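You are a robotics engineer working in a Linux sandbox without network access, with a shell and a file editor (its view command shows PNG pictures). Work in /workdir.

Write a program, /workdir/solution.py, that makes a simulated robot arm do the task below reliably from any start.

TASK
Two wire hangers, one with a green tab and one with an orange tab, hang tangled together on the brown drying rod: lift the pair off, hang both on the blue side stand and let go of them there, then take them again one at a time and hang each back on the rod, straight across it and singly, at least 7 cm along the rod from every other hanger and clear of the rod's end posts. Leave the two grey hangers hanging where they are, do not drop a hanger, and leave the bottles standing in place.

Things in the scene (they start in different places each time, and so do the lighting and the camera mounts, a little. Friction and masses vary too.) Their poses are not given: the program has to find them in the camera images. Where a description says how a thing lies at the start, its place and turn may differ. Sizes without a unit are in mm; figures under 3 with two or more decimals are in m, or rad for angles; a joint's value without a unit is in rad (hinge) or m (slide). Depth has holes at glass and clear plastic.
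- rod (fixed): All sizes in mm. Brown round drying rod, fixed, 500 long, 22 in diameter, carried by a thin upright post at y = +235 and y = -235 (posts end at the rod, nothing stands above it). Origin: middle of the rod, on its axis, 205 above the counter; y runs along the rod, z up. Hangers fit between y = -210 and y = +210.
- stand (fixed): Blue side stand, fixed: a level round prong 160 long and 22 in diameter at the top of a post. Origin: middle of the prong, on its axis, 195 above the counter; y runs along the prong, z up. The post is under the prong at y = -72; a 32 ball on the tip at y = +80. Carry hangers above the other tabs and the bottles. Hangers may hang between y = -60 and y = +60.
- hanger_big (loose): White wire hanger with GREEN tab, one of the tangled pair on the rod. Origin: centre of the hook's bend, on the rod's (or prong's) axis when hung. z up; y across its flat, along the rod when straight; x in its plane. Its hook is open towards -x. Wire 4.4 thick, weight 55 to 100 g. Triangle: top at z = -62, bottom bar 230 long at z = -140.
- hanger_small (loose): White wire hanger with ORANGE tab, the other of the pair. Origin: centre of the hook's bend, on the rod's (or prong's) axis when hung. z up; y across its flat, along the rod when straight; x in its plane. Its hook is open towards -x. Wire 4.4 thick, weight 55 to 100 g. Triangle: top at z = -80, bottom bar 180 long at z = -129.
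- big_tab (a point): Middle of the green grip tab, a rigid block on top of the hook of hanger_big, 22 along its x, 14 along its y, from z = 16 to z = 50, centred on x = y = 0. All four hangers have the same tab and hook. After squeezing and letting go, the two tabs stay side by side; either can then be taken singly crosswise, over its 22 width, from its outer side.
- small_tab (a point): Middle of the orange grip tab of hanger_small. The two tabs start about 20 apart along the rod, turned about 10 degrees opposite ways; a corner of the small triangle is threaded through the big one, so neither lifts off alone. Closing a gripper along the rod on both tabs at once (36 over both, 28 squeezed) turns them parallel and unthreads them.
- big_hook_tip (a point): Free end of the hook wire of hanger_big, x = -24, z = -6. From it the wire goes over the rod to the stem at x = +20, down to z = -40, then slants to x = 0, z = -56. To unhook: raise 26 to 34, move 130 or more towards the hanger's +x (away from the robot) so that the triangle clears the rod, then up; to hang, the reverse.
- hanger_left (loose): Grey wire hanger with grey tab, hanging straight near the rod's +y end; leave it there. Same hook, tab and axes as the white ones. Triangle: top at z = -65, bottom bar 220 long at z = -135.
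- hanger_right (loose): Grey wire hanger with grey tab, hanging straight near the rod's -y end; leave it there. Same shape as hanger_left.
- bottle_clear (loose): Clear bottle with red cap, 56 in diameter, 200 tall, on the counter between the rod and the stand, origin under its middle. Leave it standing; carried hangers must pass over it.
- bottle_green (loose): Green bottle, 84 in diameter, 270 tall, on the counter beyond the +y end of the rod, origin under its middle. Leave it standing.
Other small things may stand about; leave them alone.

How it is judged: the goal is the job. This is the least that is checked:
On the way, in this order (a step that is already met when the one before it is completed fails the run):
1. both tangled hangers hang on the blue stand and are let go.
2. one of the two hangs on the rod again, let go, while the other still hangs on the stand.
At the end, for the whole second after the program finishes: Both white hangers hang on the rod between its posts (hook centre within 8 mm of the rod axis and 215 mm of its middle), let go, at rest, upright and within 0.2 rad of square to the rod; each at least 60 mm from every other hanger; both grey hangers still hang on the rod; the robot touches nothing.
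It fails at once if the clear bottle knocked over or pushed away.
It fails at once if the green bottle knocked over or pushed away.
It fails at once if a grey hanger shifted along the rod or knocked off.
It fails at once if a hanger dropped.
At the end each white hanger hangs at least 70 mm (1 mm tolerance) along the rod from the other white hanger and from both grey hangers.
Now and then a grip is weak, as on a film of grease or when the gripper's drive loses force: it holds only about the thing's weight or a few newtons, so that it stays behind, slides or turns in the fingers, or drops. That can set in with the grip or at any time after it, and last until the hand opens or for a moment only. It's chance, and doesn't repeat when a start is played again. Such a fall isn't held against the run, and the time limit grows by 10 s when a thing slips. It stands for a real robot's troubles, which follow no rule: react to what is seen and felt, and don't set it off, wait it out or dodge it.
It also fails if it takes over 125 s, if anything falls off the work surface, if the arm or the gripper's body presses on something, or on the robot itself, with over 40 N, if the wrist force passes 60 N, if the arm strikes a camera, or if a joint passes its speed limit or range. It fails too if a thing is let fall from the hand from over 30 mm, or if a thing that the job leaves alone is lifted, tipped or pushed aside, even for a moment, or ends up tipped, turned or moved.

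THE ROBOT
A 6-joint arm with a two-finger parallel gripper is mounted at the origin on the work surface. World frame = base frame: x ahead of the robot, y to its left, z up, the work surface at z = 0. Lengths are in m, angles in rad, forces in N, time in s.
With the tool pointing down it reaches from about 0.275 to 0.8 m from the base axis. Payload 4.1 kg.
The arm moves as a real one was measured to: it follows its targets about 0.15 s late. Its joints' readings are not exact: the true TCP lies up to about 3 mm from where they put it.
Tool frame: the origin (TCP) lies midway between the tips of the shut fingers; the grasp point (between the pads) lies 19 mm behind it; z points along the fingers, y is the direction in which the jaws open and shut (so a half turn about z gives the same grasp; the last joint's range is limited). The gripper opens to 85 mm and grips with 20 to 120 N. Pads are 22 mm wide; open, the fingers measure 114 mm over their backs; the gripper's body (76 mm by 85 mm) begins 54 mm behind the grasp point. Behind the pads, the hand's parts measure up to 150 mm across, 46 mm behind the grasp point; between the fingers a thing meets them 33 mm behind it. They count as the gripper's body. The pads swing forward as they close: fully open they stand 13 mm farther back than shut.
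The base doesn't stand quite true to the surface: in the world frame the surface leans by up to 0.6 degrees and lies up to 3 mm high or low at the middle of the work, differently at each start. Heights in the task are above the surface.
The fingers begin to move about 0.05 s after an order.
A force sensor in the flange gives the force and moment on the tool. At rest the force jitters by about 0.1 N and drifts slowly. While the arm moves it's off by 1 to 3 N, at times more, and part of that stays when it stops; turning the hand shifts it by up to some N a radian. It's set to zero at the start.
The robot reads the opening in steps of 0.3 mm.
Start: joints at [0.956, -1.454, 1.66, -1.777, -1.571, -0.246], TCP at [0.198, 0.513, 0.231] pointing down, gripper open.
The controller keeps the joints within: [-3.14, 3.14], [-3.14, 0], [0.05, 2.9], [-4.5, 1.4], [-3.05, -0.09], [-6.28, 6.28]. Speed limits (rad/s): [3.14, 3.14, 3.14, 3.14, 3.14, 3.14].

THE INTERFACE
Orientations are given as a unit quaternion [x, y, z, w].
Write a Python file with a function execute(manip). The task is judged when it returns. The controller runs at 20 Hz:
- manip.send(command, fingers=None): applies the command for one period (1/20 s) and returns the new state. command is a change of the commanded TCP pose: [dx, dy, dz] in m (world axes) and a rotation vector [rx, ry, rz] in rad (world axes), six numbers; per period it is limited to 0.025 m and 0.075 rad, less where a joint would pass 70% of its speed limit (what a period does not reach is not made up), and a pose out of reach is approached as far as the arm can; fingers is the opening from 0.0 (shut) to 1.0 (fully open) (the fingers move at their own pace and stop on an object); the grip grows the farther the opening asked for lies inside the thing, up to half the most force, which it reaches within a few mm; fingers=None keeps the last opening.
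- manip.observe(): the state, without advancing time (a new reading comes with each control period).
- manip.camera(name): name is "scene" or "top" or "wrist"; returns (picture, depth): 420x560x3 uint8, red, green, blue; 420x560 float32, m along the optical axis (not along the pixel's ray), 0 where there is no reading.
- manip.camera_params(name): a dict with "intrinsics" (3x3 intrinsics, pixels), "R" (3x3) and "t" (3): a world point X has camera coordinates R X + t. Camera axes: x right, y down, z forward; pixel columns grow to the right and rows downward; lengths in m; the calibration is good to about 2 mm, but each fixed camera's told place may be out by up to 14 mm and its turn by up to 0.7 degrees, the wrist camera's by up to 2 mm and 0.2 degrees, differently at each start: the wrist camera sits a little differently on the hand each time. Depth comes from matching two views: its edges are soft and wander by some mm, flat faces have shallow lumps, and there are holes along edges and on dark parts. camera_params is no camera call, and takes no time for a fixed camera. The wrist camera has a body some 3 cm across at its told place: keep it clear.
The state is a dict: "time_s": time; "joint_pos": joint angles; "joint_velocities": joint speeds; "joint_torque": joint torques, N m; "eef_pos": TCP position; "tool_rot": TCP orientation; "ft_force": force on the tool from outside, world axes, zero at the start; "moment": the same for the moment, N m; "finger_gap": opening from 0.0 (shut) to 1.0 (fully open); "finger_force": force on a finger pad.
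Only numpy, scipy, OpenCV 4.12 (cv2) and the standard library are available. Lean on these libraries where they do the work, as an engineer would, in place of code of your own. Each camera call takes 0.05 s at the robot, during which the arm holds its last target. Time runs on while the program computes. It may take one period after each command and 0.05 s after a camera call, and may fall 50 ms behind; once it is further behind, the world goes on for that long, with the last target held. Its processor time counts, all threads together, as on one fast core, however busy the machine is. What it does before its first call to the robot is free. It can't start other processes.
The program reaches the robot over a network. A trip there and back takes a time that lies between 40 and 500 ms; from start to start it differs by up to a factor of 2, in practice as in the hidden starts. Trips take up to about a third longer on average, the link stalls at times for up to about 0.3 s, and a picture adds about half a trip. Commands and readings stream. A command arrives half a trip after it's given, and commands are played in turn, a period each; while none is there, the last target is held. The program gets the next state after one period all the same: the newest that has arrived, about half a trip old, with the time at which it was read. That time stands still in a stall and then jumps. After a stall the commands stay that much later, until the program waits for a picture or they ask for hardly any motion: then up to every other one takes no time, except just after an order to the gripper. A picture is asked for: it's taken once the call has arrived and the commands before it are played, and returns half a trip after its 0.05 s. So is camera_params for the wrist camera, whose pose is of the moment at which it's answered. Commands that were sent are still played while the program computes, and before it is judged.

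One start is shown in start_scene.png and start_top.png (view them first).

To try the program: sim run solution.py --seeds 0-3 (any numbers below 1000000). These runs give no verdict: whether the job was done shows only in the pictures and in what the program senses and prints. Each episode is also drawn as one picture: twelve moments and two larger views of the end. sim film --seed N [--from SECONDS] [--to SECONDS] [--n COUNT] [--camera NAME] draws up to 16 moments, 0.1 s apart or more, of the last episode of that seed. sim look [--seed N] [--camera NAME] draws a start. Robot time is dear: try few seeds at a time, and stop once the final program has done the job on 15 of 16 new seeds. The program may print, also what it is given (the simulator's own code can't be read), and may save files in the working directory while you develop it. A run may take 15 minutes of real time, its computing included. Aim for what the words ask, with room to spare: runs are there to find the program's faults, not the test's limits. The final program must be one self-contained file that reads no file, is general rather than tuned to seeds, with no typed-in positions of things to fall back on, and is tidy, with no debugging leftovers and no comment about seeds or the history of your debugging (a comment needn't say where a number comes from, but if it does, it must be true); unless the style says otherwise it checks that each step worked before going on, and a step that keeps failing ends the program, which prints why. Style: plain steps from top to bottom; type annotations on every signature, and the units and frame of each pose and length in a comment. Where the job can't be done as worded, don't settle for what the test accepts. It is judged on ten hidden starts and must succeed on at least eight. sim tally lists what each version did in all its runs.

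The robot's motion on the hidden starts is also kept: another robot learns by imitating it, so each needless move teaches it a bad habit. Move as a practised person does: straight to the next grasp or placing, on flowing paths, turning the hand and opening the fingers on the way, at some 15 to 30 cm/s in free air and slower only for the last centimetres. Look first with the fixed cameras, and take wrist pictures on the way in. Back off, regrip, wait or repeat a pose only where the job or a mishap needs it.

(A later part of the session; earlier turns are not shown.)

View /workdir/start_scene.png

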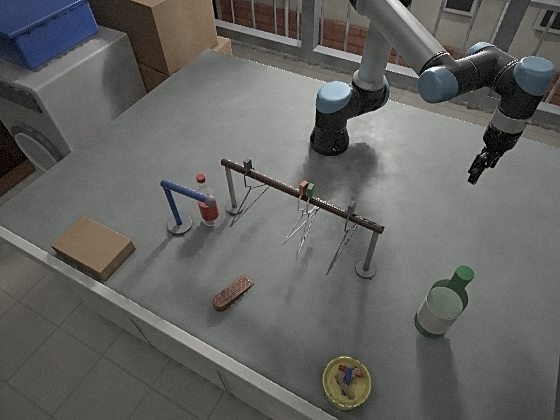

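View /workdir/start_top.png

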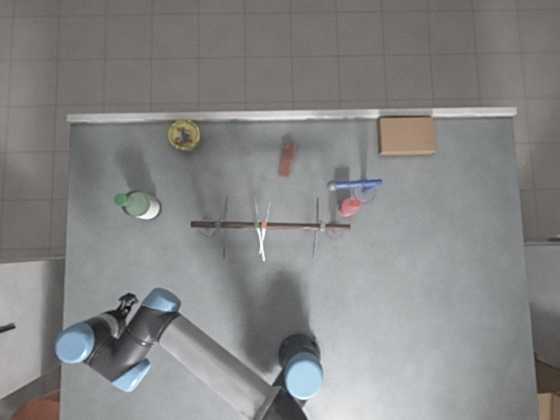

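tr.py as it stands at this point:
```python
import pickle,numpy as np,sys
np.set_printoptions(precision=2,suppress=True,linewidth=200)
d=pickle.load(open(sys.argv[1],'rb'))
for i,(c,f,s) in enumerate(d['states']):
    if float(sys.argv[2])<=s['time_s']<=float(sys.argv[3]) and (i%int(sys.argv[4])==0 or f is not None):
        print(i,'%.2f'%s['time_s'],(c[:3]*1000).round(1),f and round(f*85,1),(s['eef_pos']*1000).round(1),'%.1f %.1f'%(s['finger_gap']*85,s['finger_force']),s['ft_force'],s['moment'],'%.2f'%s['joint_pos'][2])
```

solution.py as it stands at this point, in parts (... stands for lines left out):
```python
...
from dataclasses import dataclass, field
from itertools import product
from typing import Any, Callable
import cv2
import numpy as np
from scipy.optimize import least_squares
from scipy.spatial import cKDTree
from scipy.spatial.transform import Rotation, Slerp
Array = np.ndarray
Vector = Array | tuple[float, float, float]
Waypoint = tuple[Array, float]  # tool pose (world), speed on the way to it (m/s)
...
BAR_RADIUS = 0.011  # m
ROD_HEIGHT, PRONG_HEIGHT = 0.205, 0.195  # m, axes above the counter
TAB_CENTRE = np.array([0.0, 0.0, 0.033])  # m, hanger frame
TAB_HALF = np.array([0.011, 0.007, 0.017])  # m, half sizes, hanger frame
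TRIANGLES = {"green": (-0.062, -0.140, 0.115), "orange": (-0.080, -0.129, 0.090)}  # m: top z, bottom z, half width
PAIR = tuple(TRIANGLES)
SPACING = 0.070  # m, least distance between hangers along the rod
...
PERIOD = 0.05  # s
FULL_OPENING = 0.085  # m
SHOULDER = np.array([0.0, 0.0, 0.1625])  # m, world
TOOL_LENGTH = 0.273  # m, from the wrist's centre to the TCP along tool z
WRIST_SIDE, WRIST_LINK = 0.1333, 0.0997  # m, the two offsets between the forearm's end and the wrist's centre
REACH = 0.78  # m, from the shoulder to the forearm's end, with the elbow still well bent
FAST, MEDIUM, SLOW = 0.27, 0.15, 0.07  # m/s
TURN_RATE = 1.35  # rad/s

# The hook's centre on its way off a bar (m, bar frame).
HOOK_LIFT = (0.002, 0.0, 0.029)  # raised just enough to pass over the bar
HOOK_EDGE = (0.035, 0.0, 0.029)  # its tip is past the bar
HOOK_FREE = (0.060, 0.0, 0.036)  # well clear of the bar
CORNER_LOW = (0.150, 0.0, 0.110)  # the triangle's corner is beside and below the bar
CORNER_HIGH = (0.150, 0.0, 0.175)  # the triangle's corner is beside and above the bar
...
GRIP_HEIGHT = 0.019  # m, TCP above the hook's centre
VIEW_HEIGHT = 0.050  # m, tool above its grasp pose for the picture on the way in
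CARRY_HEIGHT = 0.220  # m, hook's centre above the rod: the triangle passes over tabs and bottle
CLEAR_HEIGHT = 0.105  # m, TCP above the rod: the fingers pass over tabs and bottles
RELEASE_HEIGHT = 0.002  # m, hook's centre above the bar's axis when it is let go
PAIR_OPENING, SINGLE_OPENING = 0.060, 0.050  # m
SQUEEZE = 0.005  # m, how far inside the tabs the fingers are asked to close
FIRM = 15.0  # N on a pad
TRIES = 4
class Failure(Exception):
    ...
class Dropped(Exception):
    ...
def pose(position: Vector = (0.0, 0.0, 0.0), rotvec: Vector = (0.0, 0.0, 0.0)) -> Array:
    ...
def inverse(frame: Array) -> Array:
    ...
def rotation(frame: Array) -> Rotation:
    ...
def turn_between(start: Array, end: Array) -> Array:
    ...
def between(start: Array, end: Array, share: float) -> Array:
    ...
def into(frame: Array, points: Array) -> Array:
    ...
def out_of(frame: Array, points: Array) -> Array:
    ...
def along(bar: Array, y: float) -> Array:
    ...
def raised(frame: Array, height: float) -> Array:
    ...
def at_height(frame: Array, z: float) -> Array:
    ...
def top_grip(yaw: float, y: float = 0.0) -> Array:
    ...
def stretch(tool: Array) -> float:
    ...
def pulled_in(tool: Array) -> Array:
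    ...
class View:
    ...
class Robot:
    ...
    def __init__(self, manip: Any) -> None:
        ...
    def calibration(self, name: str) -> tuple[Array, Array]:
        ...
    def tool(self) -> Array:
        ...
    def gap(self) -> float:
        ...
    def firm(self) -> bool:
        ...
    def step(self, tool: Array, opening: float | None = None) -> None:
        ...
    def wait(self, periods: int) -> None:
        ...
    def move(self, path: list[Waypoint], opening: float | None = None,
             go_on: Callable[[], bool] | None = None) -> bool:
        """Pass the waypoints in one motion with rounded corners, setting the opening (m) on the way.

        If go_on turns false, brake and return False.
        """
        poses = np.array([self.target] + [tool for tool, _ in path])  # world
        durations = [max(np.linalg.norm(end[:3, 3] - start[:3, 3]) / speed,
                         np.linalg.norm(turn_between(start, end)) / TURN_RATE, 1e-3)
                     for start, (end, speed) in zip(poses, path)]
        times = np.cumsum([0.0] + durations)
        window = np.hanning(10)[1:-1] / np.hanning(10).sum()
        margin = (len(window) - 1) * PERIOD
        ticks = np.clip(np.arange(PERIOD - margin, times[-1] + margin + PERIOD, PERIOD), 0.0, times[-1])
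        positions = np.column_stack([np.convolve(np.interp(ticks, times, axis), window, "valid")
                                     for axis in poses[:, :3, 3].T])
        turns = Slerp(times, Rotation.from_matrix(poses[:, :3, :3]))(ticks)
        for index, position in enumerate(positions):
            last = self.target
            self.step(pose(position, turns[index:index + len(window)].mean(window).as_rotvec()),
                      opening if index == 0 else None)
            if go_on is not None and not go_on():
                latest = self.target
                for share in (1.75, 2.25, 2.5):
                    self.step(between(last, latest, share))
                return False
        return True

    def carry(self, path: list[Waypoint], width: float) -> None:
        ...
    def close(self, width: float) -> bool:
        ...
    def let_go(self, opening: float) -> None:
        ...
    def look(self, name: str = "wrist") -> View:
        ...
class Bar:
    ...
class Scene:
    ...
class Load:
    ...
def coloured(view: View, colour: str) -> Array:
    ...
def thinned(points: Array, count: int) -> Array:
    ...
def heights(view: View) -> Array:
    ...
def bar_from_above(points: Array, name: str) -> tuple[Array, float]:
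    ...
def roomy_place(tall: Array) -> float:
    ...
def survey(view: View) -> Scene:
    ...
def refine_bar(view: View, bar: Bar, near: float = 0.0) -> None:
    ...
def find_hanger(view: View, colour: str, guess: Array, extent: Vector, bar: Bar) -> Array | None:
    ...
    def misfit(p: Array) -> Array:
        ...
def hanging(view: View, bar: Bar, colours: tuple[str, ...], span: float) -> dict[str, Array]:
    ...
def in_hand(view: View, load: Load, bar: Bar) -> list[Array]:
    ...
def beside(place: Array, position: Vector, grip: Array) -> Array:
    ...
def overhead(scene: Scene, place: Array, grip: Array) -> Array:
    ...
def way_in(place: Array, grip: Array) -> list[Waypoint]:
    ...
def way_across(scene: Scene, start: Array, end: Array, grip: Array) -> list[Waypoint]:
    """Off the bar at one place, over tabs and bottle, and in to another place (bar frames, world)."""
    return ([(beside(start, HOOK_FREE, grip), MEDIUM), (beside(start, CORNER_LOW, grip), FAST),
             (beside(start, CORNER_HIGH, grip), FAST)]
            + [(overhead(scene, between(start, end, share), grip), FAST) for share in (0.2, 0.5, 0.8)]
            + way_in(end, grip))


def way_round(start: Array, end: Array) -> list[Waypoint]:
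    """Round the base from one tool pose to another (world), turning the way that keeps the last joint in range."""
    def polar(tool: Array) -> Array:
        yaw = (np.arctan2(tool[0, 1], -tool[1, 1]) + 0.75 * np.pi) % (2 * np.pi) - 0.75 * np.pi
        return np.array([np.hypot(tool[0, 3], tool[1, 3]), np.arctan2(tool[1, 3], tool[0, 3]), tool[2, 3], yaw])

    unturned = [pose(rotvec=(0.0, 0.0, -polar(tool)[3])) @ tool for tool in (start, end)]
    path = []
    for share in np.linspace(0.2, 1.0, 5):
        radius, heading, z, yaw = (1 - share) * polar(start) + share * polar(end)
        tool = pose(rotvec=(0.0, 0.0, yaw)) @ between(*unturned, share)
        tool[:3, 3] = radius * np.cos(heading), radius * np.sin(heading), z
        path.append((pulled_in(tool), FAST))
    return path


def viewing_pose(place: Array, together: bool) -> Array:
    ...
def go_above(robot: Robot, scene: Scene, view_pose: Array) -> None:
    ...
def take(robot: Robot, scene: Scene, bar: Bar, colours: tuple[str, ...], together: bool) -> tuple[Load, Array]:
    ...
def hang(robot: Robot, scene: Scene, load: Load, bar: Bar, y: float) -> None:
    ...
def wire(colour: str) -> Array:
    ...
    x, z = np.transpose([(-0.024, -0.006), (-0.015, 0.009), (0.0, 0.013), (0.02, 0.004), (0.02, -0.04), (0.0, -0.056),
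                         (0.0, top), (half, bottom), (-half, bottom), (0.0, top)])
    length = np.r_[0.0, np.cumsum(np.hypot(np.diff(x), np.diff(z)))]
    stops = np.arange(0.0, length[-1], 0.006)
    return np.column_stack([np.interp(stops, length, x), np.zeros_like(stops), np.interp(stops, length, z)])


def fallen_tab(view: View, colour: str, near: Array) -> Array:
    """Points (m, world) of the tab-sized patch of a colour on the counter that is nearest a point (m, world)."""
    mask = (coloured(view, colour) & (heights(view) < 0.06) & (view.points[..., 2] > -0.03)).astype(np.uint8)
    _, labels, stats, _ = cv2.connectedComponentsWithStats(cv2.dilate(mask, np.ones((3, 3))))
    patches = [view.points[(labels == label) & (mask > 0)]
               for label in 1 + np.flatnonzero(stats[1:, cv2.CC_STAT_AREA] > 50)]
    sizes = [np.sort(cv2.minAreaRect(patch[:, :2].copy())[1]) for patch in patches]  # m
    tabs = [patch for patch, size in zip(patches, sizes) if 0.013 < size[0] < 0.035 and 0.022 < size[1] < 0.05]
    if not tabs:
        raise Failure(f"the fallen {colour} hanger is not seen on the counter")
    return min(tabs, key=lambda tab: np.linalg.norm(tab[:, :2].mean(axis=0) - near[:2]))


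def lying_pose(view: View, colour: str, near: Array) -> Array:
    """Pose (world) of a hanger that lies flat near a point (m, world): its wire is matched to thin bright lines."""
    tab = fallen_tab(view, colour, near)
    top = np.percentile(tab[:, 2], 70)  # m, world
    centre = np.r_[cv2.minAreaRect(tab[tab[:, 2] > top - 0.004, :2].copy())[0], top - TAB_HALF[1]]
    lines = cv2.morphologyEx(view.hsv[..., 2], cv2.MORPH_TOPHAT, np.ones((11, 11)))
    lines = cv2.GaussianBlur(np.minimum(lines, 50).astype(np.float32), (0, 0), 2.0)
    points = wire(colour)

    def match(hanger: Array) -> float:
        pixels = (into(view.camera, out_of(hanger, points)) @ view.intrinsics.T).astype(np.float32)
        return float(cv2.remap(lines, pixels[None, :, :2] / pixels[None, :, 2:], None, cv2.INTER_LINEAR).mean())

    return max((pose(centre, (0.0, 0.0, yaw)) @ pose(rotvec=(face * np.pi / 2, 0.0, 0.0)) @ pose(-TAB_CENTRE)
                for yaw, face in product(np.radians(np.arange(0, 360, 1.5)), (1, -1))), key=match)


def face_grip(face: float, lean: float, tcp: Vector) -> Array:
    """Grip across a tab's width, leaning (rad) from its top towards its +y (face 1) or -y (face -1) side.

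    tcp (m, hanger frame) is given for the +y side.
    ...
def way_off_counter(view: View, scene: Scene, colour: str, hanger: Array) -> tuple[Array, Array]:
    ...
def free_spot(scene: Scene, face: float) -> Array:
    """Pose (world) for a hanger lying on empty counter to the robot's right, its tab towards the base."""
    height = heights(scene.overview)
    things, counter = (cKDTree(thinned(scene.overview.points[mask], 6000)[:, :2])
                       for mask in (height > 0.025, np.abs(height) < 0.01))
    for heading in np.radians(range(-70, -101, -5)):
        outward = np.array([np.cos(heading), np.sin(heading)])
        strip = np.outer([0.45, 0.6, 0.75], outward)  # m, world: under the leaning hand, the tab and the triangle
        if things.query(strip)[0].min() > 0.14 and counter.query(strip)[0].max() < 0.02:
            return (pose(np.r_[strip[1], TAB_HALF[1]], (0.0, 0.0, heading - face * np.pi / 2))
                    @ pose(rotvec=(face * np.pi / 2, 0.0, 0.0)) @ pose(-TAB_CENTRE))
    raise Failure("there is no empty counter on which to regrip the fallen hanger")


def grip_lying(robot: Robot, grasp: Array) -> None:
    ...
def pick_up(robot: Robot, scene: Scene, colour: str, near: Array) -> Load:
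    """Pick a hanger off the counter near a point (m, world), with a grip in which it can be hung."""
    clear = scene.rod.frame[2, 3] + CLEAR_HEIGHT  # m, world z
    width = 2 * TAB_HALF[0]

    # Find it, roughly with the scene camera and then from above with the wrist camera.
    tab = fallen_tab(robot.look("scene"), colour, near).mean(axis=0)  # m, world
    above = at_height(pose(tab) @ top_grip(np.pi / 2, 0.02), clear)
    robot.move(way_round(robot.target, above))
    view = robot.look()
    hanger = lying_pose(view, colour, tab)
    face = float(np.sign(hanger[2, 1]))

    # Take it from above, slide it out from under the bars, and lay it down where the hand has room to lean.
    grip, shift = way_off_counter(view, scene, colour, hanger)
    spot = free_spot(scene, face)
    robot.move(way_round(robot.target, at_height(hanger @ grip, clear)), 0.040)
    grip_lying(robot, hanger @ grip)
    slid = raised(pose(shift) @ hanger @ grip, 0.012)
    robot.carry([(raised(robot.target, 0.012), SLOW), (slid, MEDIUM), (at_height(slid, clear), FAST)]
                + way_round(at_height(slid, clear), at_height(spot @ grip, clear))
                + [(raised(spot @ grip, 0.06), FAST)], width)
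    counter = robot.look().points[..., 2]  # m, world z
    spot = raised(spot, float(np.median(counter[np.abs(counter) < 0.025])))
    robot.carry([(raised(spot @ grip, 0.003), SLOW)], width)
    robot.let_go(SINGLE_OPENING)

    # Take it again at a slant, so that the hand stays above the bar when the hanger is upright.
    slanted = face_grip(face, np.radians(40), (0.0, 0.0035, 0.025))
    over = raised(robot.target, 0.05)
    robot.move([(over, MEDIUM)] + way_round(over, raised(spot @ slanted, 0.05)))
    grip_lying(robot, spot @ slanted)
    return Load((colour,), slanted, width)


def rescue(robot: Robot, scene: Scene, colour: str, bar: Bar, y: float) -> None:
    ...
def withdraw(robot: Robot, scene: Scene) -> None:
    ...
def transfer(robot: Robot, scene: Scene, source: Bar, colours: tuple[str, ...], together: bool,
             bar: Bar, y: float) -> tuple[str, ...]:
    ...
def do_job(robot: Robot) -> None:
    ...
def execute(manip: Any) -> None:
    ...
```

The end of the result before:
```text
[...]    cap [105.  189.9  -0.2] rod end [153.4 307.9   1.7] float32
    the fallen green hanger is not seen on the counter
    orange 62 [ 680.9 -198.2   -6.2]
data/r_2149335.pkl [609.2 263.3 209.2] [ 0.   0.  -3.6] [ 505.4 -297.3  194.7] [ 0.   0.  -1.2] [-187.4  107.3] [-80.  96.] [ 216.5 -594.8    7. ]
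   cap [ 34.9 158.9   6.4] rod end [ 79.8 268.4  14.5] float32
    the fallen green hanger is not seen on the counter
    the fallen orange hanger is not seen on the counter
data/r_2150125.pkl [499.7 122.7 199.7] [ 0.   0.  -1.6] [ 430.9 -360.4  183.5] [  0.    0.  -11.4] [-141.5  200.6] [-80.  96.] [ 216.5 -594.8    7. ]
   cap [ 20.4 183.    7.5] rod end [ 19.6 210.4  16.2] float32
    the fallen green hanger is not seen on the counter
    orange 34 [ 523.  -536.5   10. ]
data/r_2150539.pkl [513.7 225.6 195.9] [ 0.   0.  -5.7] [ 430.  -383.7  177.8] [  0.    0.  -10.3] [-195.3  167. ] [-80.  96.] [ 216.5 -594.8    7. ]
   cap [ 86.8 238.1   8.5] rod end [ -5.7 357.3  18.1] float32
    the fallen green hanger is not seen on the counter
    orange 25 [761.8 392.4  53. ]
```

```bash
cd /workdir; python3 - <<'E'
s=open('solution.py').read()
def rep(a,b):
    global s
    assert s.count(a)==1,a
    s=s.replace(a,b)
rep("(heights(view) < 0.06) & (view.points[..., 2] > -0.03)).astype(np.uint8)","(np.abs(heights(view) - 0.02) < 0.04)\n            & (np.linalg.norm(view.points[..., :2] - near[:2], axis=-1) < 0.45)).astype(np.uint8)")
rep('''    return max((pose(centre, (0.0, 0.0, yaw)) @ pose(rotvec=(face * np.pi / 2, 0.0, 0.0)) @ pose(-TAB_CENTRE)
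                for yaw, face in product(np.radians(np.arange(0, 360, 1.5)), (1, -1))), key=match)
''','''    best = max((lying(centre, yaw, face) for yaw, face in product(np.radians(np.arange(0, 360, 1.5)), (1, -1))), key=match)
    print("match", match(best), np.median(lines), best.round(3))
    if match(best) < np.median(lines) + 6.0:
        raise Failure(f"the fallen {colour} hanger is not seen lying flat")
    return best
''')
rep('''def fallen_tab(''','''def lying(tab: Array, yaw: float, face: float) -> Array:
    """Pose (world) of a hanger that lies with its tab's centre at a point (m, world), +y up (face 1) or down (-1)."""
    return pose(tab, (0.0, 0.0, yaw)) @ pose(rotvec=(face * np.pi / 2, 0.0, 0.0)) @ pose(-TAB_CENTRE)


def fallen_tab(''')
rep('''            return (pose(np.r_[strip[1], TAB_HALF[1]], (0.0, 0.0, heading - face * np.pi / 2))
                    @ pose(rotvec=(face * np.pi / 2, 0.0, 0.0)) @ pose(-TAB_CENTRE))''','''            return lying(np.r_[strip[1], TAB_HALF[1]], heading - face * np.pi / 2, face)''')
open('solution.py','w').write(s)
E
cat > kin.py <<'E'
import numpy as np, solution as S
from solution import *
np.set_printoptions(precision=2,suppress=True,linewidth=200)
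A=[0,-.425,-.3922,0,0,0];D=[.1625,0,0,.1333,.0997,.0996+.1733];AL=[np.pi/2,0,0,np.pi/2,-np.pi/2,0]
def fk(q):
    T=np.diag([-1.,-1,1,1]);F=[T]
    for i in range(6):
        c,s=np.cos(q[i]),np.sin(q[i]);ca,sa=np.cos(AL[i]),np.sin(AL[i])
        T=T@np.array([[c,-s*ca,s*sa,A[i]*c],[s,c*ca,-c*sa,A[i]*s],[0,sa,ca,D[i]],[0,0,0,1]]);F.append(T)
    return F
Q0=np.array([0.955896,-1.4535,1.660008,-1.777296,-1.5708,-0.246108])
T0=pose([0.19825493,0.51300313,0.23130186],Rotation.from_quat([.824769,.565469,0,0]).as_rotvec())
E=inverse(fk(Q0)[-1])@T0
class R(Robot):
    def __init__(s): s.target=T0.copy();s.q=Q0.copy();s.Q=[];s.T=[];s.mx=np.zeros(2);s.low=1
    def gap(s): return .03
    def step(s,tool,opening=None):
        s.mx=np.maximum(s.mx,[np.linalg.norm(tool[:3,3]-s.target[:3,3]),np.linalg.norm(turn_between(s.target,tool))])
        for _ in range(2):
            F=fk(s.q);T=F[-1]@E
            J=np.array([np.r_[np.cross(f[:3,2],T[:3,3]-f[:3,3]),f[:3,2]] for f in F[:6]]).T
            s.q=s.q+np.linalg.solve(J,np.r_[tool[:3,3]-T[:3,3],turn_between(T,tool)])
        s.low=min(s.low,F[3][2,3],F[4][2,3],F[5][2,3]);s.Q.append(s.q);s.T.append(tool);s.target=tool
def clear(r,i0,grip,bars):
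    m=1
    for T in r.T[i0:]:
        W=out_of(T@inverse(grip),wire('green'))
        for b,lo,hi in bars:
            L=into(b,W);m=min(m,np.sqrt(L[:,0]**2+L[:,2]**2+(L[:,1]-np.clip(L[:,1],lo,hi))**2).min()-.0132)
    return m*1000
def rep(r):
    Q=np.array(r.Q);return 'qd %s min %s max %s step %s low %.2f'%(np.abs(np.diff(Q,axis=0)).max(0)/.05,Q.min(0),Q.max(0),r.mx*1000,r.low)
for rx,ry,ra,sx,sy,sa in [(.62,.3,.15,.62,-.44,-.2),(.62,.3,-.15,.62,-.44,.2),(.44,.02,.15,.62,-.24,.2),(.62,.02,-.15,.38,-.25,-.2),(.5,.1,0,.38,-.44,.2),(.5,.1,0,.5,-.35,0)]:
    rod=Bar('b',pose((rx,ry,.205),(0,0,ra)),(-.25,.25));st=Bar('b',pose((sx,sy,.195),(0,0,sa)),(-.08,.096));sc=Scene(rod,st,(-.17,.17),None)
    r=R();ap=viewing_pose(rod.frame,True);r.move([(at_height(between(r.target,ap,.3),.31),FAST),(ap,FAST)])
    cl=[]
    for a,b,g in ((rod.frame,st.frame,top_grip(np.pi)),(st.frame,along(rod.frame,.06),top_grip(np.pi/2,.008)),(st.frame,along(rod.frame,-.06),top_grip(np.pi/2))):
        if a is st.frame: go_above(r,sc,viewing_pose(a,False))
        r.move([(a@g,SLOW)]);r.move([(a@pose(HOOK_LIFT)@g,SLOW)]);i=len(r.T);r.move(way_across(sc,a,b,g));n=len(r.T)-i
        bars=[(rod.frame,-.25,.25),(st.frame,-.08,.09)];c=clear(r,i+6,g,bars);i=len(r.T)
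        r.move([(b@pose(HOOK_EDGE)@g,MEDIUM),(b@pose(HOOK_LIFT)@g,1.5*SLOW),(raised(b@g,.002),SLOW)]);r.T=r.T[:-7];cl+=[c,clear(r,i,g,bars)]
    print(np.array(cl),rep(r))
    for face,yaw,flip,bar in ((1,0,0,rod),(-1,1.3,1,rod),(1,2.8,1,st),(-1,4.4,0,st)):
      try:
        r2=R();r2.q=r.q;r2.target=r.target;z=.31
        h=lying(np.array([.66,-.2,.007]),yaw,face);g=face_grip(face,np.pi/2,(0,-.004,.033))@pose(rotvec=(0,0,np.pi*flip))
        withdraw(r2,sc);r2.move(way_round(r2.target,at_height(pose((.66,-.2,0))@top_grip(np.pi/2),z)));r2.move(way_round(r2.target,at_height(h@g,z)));r2.move([(h@g,FAST)])
        hd=np.radians(-70);spot=lying(np.r_[.6*np.cos(hd),.6*np.sin(hd),.007],hd-face*np.pi/2,face)
        r2.move([(at_height(h@g,z),FAST)]+way_round(at_height(h@g,z),at_height(spot@g,z))+[(spot@g,FAST)])
        sl=face_grip(face,np.radians(40),(0,.0035,.025));o=raised(r2.target,.05);r2.move([(o,MEDIUM)]+way_round(o,raised(spot@sl,.05)));r2.move([(spot@sl,SLOW)])
        high=at_height(r2.target,.425);i=len(r2.T);r2.move([(high,FAST)]+way_round(high,overhead(sc,bar.frame,sl))+way_in(bar.frame,sl));c=clear(r2,i,sl,bars)
        r2.move([(bar.frame@sl,SLOW)]);cc=at_height(r2.target,z);r2.move([(cc,MEDIUM)]+way_round(cc,at_height(viewing_pose(bar.frame,False),z)))
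        print('    ',face,'%.0f'%c,rep(r2),len(r2.Q)*.05)
      except Failure as e: print('    ',face,e)
E
OMP_NUM_THREADS=1 python3 kin.py
```

```text
[13.26  7.56 14.05  7.58 14.46  7.58] qd [0.44 0.42 0.82 0.62 0.4  1.62] min [-0.82 -1.47  0.62 -1.78 -1.63 -3.73] max [ 0.96 -0.79  1.66 -1.11 -1.34 -0.25] step [13.5 67.5] low 0.49
     1 22 qd [0.63 0.87 1.08 2.5  1.29 0.87] min [-1.56 -1.76  0.62 -3.85 -2.36 -2.06] max [ 0.51 -0.74  2.37 -0.93 -1.26 -0.23] step [13.5 67.5] low 0.11 21.8
     -1 22 qd [0.72 0.87 1.16 1.91 0.93 1.74] min [-1.73 -1.75  0.59 -3.85 -1.72 -3.36] max [ 0.29 -0.88  2.37 -0.9  -0.86  1.38] step [13.5 67.5] low 0.11 26.450000000000003
     1 22 qd [0.6  0.87 1.28 1.91 1.27 1.74] min [-1.73 -1.75  0.61 -3.85 -2.22 -3.36] max [ 0.17 -0.8   2.37 -1.09 -0.95 -0.23] step [13.5 67.5] low 0.11 22.35
     -1 the place beside the bar is out of reach
[13.26  7.58 13.26  7.58 13.26  7.58] qd [0.46 0.41 1.04 0.62 0.73 1.45] min [-0.86 -1.47  0.61 -1.78 -1.74 -4.16] max [ 0.96 -0.77  1.66 -1.11 -1.19 -0.25] step [13.5 67.5] low 0.49
     1 the place beside the bar is out of reach
     -1 22 qd [0.76 0.87 1.24 1.91 0.93 1.74] min [-1.73 -1.75  0.6  -3.85 -1.75 -3.36] max [ 0.28 -0.88  2.37 -0.95 -0.88  1.74] step [13.5 67.5] low 0.11 26.35
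     1 23 qd [0.57 0.87 1.56 1.92 0.93 1.74] min [-1.73 -1.75  0.59 -3.85 -2.09 -3.36] max [ 0.17 -0.85  2.37 -1.12 -0.95 -0.23] step [13.5 67.5] low 0.11 22.55
     -1 the place beside the bar is out of reach
[13.26  7.58 13.26  7.58 13.26  7.58] qd [0.68 0.55 1.19 0.7  0.36 1.7 ] min [-0.57 -1.83  0.62 -1.79 -1.57 -3.91] max [ 0.96 -0.92  1.94 -1.1  -1.45 -0.25] step [13.5 67.5] low 0.49
     1 23 qd [0.84 0.87 1.08 2.5  1.38 0.87] min [-1.56 -1.76  0.85 -3.85 -2.27 -2.11] max [ 0.15 -0.92  2.37 -1.12 -1.22 -0.23] step [13.5 67.5] low 0.11 20.0
     -1 23 qd [0.72 0.87 0.98 1.91 0.93 1.74] min [-1.73 -1.75  0.69 -3.85 -1.74 -3.36] max [-0.16 -0.92  2.37 -0.77 -0.95  0.86] step [13.5 67.5] low 0.11 24.5
     1 23 qd [0.66 0.87 1.27 1.91 1.17 1.74] min [-1.73 -1.75  0.61 -3.85 -2.19 -3.36] max [-0.23 -0.92  2.37 -1.11 -0.95 -0.23] step [13.5 67.5] low 0.11 21.85
     -1 the place beside the bar is out of reach
[13.26  7.58 13.26  7.58 13.26  7.58] qd [0.59 0.57 1.34 0.69 0.05 1.35] min [-0.88 -1.7   0.62 -1.82 -1.58 -3.82] max [ 0.96 -0.94  1.93 -1.1  -1.56 -0.25] step [13.5 67.5] low 0.49
     1 21 qd [0.66 0.87 1.08 2.5  1.33 0.87] min [-1.56 -1.75  0.62 -3.85 -2.29 -2.06] max [ 0.1  -0.88  2.37 -0.97 -1.25 -0.23] step [13.5 67.5] low 0.11 19.75
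     -1 21 qd [0.78 0.87 1.41 1.91 0.93 1.74] min [-1.73 -1.75  0.6  -3.85 -1.71 -3.36] max [-0.14 -0.92  2.37 -0.87 -0.88  1.23] step [13.5 67.5] low 0.11 24.35
     1 23 qd [0.76 0.87 0.91 1.91 1.34 1.74] min [-1.73 -1.77  0.87 -3.85 -2.25 -3.36] max [-0.28 -0.92  2.37 -1.17 -0.95 -0.23] step [13.5 67.5] low 0.11 21.05
     -1 23 qd [0.83 0.87 1.14 2.5  0.86 1.5 ] min [-1.56 -1.75  0.6  -3.85 -1.78 -3.32] max [-0.28 -0.92  2.37 -0.64 -1.08  0.69] step [13.5 67.5] low 0.11 21.950000000000003
[13.26  7.58 13.26  7.58 13.26  7.58] qd [0.6  0.52 1.16 0.76 0.   1.61] min [-1.09 -1.69  0.75 -1.81 -1.57 -4.43] max [ 0.96 -1.13  1.79 -1.15 -1.57 -0.25] step [13.5 67.5] low 0.49
     1 23 qd [0.71 0.87 1.12 2.5  1.33 0.87] min [-1.56 -1.75  0.63 -3.85 -2.25 -2.06] max [ 0.27 -0.92  2.37 -0.97 -1.25 -0.23] step [13.5 67.5] low 0.11 20.400000000000002
     -1 23 qd [0.75 0.87 1.04 1.91 0.93 1.74] min [-1.73 -1.75  0.62 -3.85 -1.71 -3.36] max [-0.01 -0.92  2.37 -0.89 -0.92  1.16] step [13.5 67.5] low 0.11 24.950000000000003
     1 23 qd [0.51 0.87 1.19 1.95 0.93 1.74] min [-1.73 -1.75  0.75 -3.85 -1.99 -3.36] max [-0.19 -0.92  2.37 -1.17 -0.95 -0.23] step [13.5 67.5] low 0.11 21.8
     -1 the place beside the bar is out of reach
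[13.26  7.58 13.26  7.58 13.26  7.58] qd [0.59 0.55 1.29 0.76 0.16 1.61] min [-0.83 -1.68  0.62 -1.8  -1.57 -3.97] max [ 0.96 -0.98  1.79 -1.1  -1.53 -0.25] step [13.5 67.5] low 0.49
     1 23 qd [0.71 0.87 1.12 2.5  1.33 0.87] min [-1.56 -1.75  0.63 -3.85 -2.25 -2.06] max [ 0.27 -0.92  2.37 -0.97 -1.25 -0.23] step [13.5 67.5] low 0.11 20.400000000000002
     -1 23 qd [0.75 0.87 1.04 1.91 0.93 1.74] min [-1.73 -1.75  0.62 -3.85 -1.71 -3.36] max [-0.01 -0.92  2.37 -0.89 -0.92  1.16] step [13.5 67.5] low 0.11 24.950000000000003
     1 23 qd [0.6  0.87 1.18 1.91 1.14 1.74] min [-1.73 -1.75  0.59 -3.85 -2.19 -3.36] max [-0.19 -0.92  2.37 -1.11 -0.95 -0.23] step [13.5 67.5] low 0.11 21.650000000000002
     -1 21 qd [0.77 0.87 1.08 2.5  0.77 1.46] min [-1.56 -1.75  0.62 -3.85 -1.81 -3.32] max [-0.19 -0.83  2.37 -0.54 -0.91  0.52] step [13.5 67.5] low 0.11 22.650000000000002
```

```bash
cd /workdir; python3 - <<'E'
s=open('solution.py').read()
def rep(a,b):
    global s
    assert s.count(a)==1,a
    s=s.replace(a,b)
rep("np.linalg.norm(turn_between(start, end)) / TURN_RATE, 1e-3)","np.linalg.norm(turn_between(start, end)) / (TURN_RATE * speed / FAST), 1e-3)")
rep("TURN_RATE = 1.35  # rad/s","TURN_RATE = 1.35  # rad/s when moving FAST, less in proportion when slower")
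rep("def way_round(start: Array, end: Array)","def way_round(start: Array, end: Array, speed: float = FAST)")
rep("path.append((pulled_in(tool), FAST))","path.append((pulled_in(tool), speed))")
rep("way_round(over, raised(spot @ slanted, 0.05))","way_round(over, raised(spot @ slanted, 0.05), 0.7 * FAST)")
open('solution.py','w').write(s)
E
cat > mk.sh <<'E'
(cat solution.py; echo "INJECT=$1"; cat harness.py) > dev.py
E
sh mk.sh "[(2,20,6,8)]"; sim run dev.py --seeds 16-17; sh mk.sh "[(1,25,6,8)]"; sim run dev.py --seeds 15-15
```

```text
seed 16: ran (22.77 s)
  peaks (forces smoothed over 0.04 s; joint_speed as a share of its limit): {'wrist_N': 22.81, 'joint_speed': 0.47}
  printed:
    weak grip on orange: taking hold again
    INJECT (2, 20, 6, 8) 19.8167 [ 0.475 -0.389  0.227]
    stopped: not all of the hangers (green, orange) are seen on the blue bar
    WEAK 18.93..18.98 [ 0.475 -0.389  0.249] gap 20.7
    WEAK 20.17..20.27 [ 0.475 -0.389  0.223] gap 22.9
    log /workdir/data/r_2191621.pkl
seed 17: ran (26.34 s, 0.31 s of it while the program computed)
  peaks (forces smoothed over 0.04 s; joint_speed as a share of its limit): {'wrist_N': 5.31, 'joint_speed': 0.51}
  printed:
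    INJECT (2, 20, 6, 8) 18.5833 [ 0.51  -0.363  0.256]
    orange slipped from the fingers
    match 24.57941436767578 3.2836404 [[ 0.966  0.    -0.259  0.498]
     [-0.259  0.    -0.966 -0.501]
     [ 0.     1.     0.     0.008]
     [ 0.     0.     0.     1.   ]]
    stopped: the fallen orange hanger lies where the hand cannot safely get it
    WEAK 18.94..19.07 [ 0.575 -0.376  0.308] gap 22.9
    log /workdir/data/r_2192046.pkl
seed 16 drawn, picture: /workdir/pics/film_23_16.png
seed 17 drawn, picture: /workdir/pics/film_23_17.png
2 run
seed 15: ran (14.13 s)
  peaks (forces smoothed over 0.04 s; joint_speed as a share of its limit): {'wrist_N': 5.25, 'joint_speed': 0.46}
  printed:
    INJECT (1, 25, 6, 8) 8.1417 [0.672 0.018 0.296]
    green and orange slipped from the fingers
    match 20.162141799926758 3.095526 [[ 0.999  0.    -0.052  0.746]
     [-0.052  0.    -0.999 -0.143]
     [ 0.     1.     0.     0.004]
     [ 0.     0.     0.     1.   ]]
    stopped: the fallen green hanger lies where the hand cannot safely get it
    log /workdir/data/r_2194178.pkl
seed 15 drawn, picture: /workdir/pics/film_24_15.png
1 run
```

```bash
cd /workdir; python3 tr.py data/r_2191621.pkl 17 22 2; python3 -c "
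import pickle,cv2,numpy as np
L=[p[1] for p in pickle.load(open('data/r_2191621.pkl','rb'))['pics'][-3:]]+[pickle.load(open('data/r_%d.pkl'%f,'rb'))['pics'][-1][1] for f in (2192046,2194178)]
L.append(L[0]*0)
cv2.imwrite('m.png',np.vstack([np.hstack(L[:3]),np.hstack(L[3:])])[...,::-1])"
```

View /workdir/m.png

```text
284 17.02 [0. 0. 0.] None [ 474.1 -397.4  225.1] 50.0 0.0 [ 2.15  0.79 -0.02] [ 0.03 -0.09  0.04] 1.47
286 17.10 [0. 0. 0.] None [ 474.1 -397.4  222.3] 50.0 0.0 [2.24 0.6  0.  ] [ 0.04 -0.09  0.05] 1.48
288 17.20 [0. 0. 0.] None [ 474.  -397.4  220.4] 47.5 0.0 [1.82 0.42 0.34] [ 0.01 -0.1   0.04] 1.48
290 17.31 [0. 0. 0.] None [ 474.1 -397.4  219.9] 31.9 0.0 [1.72 0.51 0.36] [ 0.02 -0.1   0.04] 1.48
292 17.42 [0. 0. 0.] None [ 474.1 -397.5  219.9] 21.0 58.9 [1.   0.5  3.04] [-0.    0.12  0.04] 1.48
294 17.48 [0.  0.1 0.4] None [ 474.1 -397.5  219.9] 21.0 58.9 [0.96 0.71 3.22] [-0.01  0.1   0.04] 1.48
296 17.62 [0.  0.5 1.7] None [ 474.1 -397.5  219.9] 21.0 58.9 [1.18 0.45 2.78] [0.01 0.1  0.04] 1.48
298 17.70 [0.1 0.8 3. ] None [ 474.1 -397.5  219.9] 21.0 58.9 [1.19 0.5  2.93] [0.   0.1  0.04] 1.48
300 17.82 [0.1 1.  3.4] None [ 474.1 -397.5  219.9] 21.0 58.9 [1.06 0.37 2.77] [-0.02  0.1   0.03] 1.48
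302 17.91 [0.1 0.9 3.2] None [ 474.  -397.4  220.1] 21.0 58.7 [1.48 0.19 0.38] [-0.04  0.02  0.04] 1.48
304 18.00 [0.  0.6 2.1] None [ 474.  -396.9  221.2] 21.0 58.7 [ 1.43  0.11 -0.88] [ 0.02 -0.08  0.03] 1.48
306 18.12 [0.  0.2 0.7] None [ 474.1 -395.6  225.7] 21.0 58.7 [ 1.89  0.52 -0.99] [ 0.03 -0.08  0.03] 1.48
308 18.22 [0.  0.  0.1] None [ 474.3 -394.1  230.9] 21.0 58.7 [ 2.04 -0.07 -1.67] [ 0.02 -0.05  0.03] 1.47
310 18.32 [0. 0. 0.] None [ 474.4 -392.4  237.2] 21.0 58.7 [ 2.2   0.41 -0.52] [ 0.05 -0.09  0.05] 1.46
312 18.93 [ 0.   0.  -0.1] None [ 474.6 -389.1  248.6] 21.7 5.5 [ 1.68  0.27 -0.61] [ 0.03 -0.07  0.04] 1.44
314 19.02 [ 0.  0. -1.] None [ 474.6 -389.1  248.6] 20.7 62.4 [ 1.66  0.38 -0.68] [ 0.03 -0.08  0.04] 1.44
316 19.12 [ 0.   0.  -2.5] None [ 474.6 -389.1  248.6] 20.7 62.4 [ 1.78  0.4  -0.59] [ 0.03 -0.08  0.03] 1.44
318 19.21 [ 0.   0.  -3.4] None [ 474.6 -389.1  248.6] 20.7 62.4 [ 1.65  0.33 -0.65] [ 0.02 -0.07  0.02] 1.44
320 19.32 [ 0.   0.  -3.3] None [ 474.6 -389.1  248.4] 20.7 62.4 [ 1.8   0.52 -0.25] [ 0.03 -0.08  0.04] 1.44
322 19.42 [ 0.   0.  -2.2] None [ 474.6 -389.2  247.1] 20.7 62.4 [ 2.22  0.7  -0.29] [ 0.04 -0.09  0.05] 1.44
324 19.52 [ 0.   0.  -0.8] None [ 474.6 -389.2  243.3] 20.7 62.4 [ 1.95  0.4  -0.5 ] [ 0.03 -0.08  0.04] 1.45
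326 19.62 [ 0.   0.  -0.1] None [ 474.7 -389.2  238.2] 20.7 62.4 [1.6  0.69 0.07] [ 0.05 -0.09  0.05] 1.46
328 19.71 [0. 0. 0.] None [ 474.6 -389.2  233.1] 20.7 62.4 [ 2.26 -0.24 -0.35] [ 0.01 -0.11  0.03] 1.47
330 19.82 [0. 0. 0.] 50.0 [ 474.6 -389.1  227.2] 20.7 62.4 [ 2.19  0.87 -0.68] [ 0.03 -0.11  0.05] 1.48
331 19.87 [0. 0. 0.] 23.0 [ 474.6 -389.1  225.3] 20.7 62.4 [ 2.12  0.89 -0.59] [ 0.04 -0.1   0.06] 1.49
332 19.91 [0. 0. 0.] None [ 474.6 -389.1  224.1] 20.7 62.9 [1.34 0.78 1.92] [0.03 0.13 0.04] 1.49
334 19.98 [-0.  -0.   0.2] None [ 474.5 -389.4  223.4] 20.7 64.1 [-2.27  2.39 10.61] [0.37 1.32 0.02] 1.49
336 20.12 [-0.  -0.4  2.1] None [ 474.4 -389.5  223.2] 20.7 64.4 [-3.4   2.48 12.85] [ 0.41  1.65 -0.02] 1.49
338 20.22 [-0.1 -0.9  5.3] None [ 474.5 -389.2  222.3] 24.5 2.9 [-4.76  0.5   5.54] [-0.06  1.74  0.  ] 1.50
339 20.27 [-0.1 -1.1  6.5] 17.0 [ 474.3 -389.3  222.2] 22.9 2.8 [-0.56  0.56  5.02] [0.04 0.61 0.03] 1.50
340 20.32 [-0.1 -1.2  7.1] None [ 474.5 -389.4  222.3] 22.9 3.0 [0.14 0.62 4.37] [0.01 0.5  0.02] 1.50
342 20.42 [-0.1 -1.   5.8] None [ 474.5 -389.3  222.5] 22.9 2.7 [0.12 0.52 2.87] [-0.02  0.44  0.03] 1.49
344 20.50 [-0.  -0.5  2.8] None [ 474.5 -389.4  223.3] 22.9 0.5 [ 2.36  0.67 -0.71] [ 0.03 -0.08  0.04] 1.49
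346 20.62 [-0.  -0.1  0.5] None [ 474.5 -390.5  230.2] 20.4 61.2 [ 0.77  1.29 -1.9 ] [0.07 0.16 0.02] 1.48
348 20.72 [0. 0. 0.] None [ 474.4 -392.3  240. ] 20.4 60.7 [ 1.8   0.69 -0.77] [ 0.04 -0.08  0.04] 1.45
350 20.82 [0. 0. 0.] None [ 474.4 -394.5  252.2] 20.4 60.7 [ 1.44  0.36 -0.49] [ 0.02 -0.06  0.03] 1.42
```

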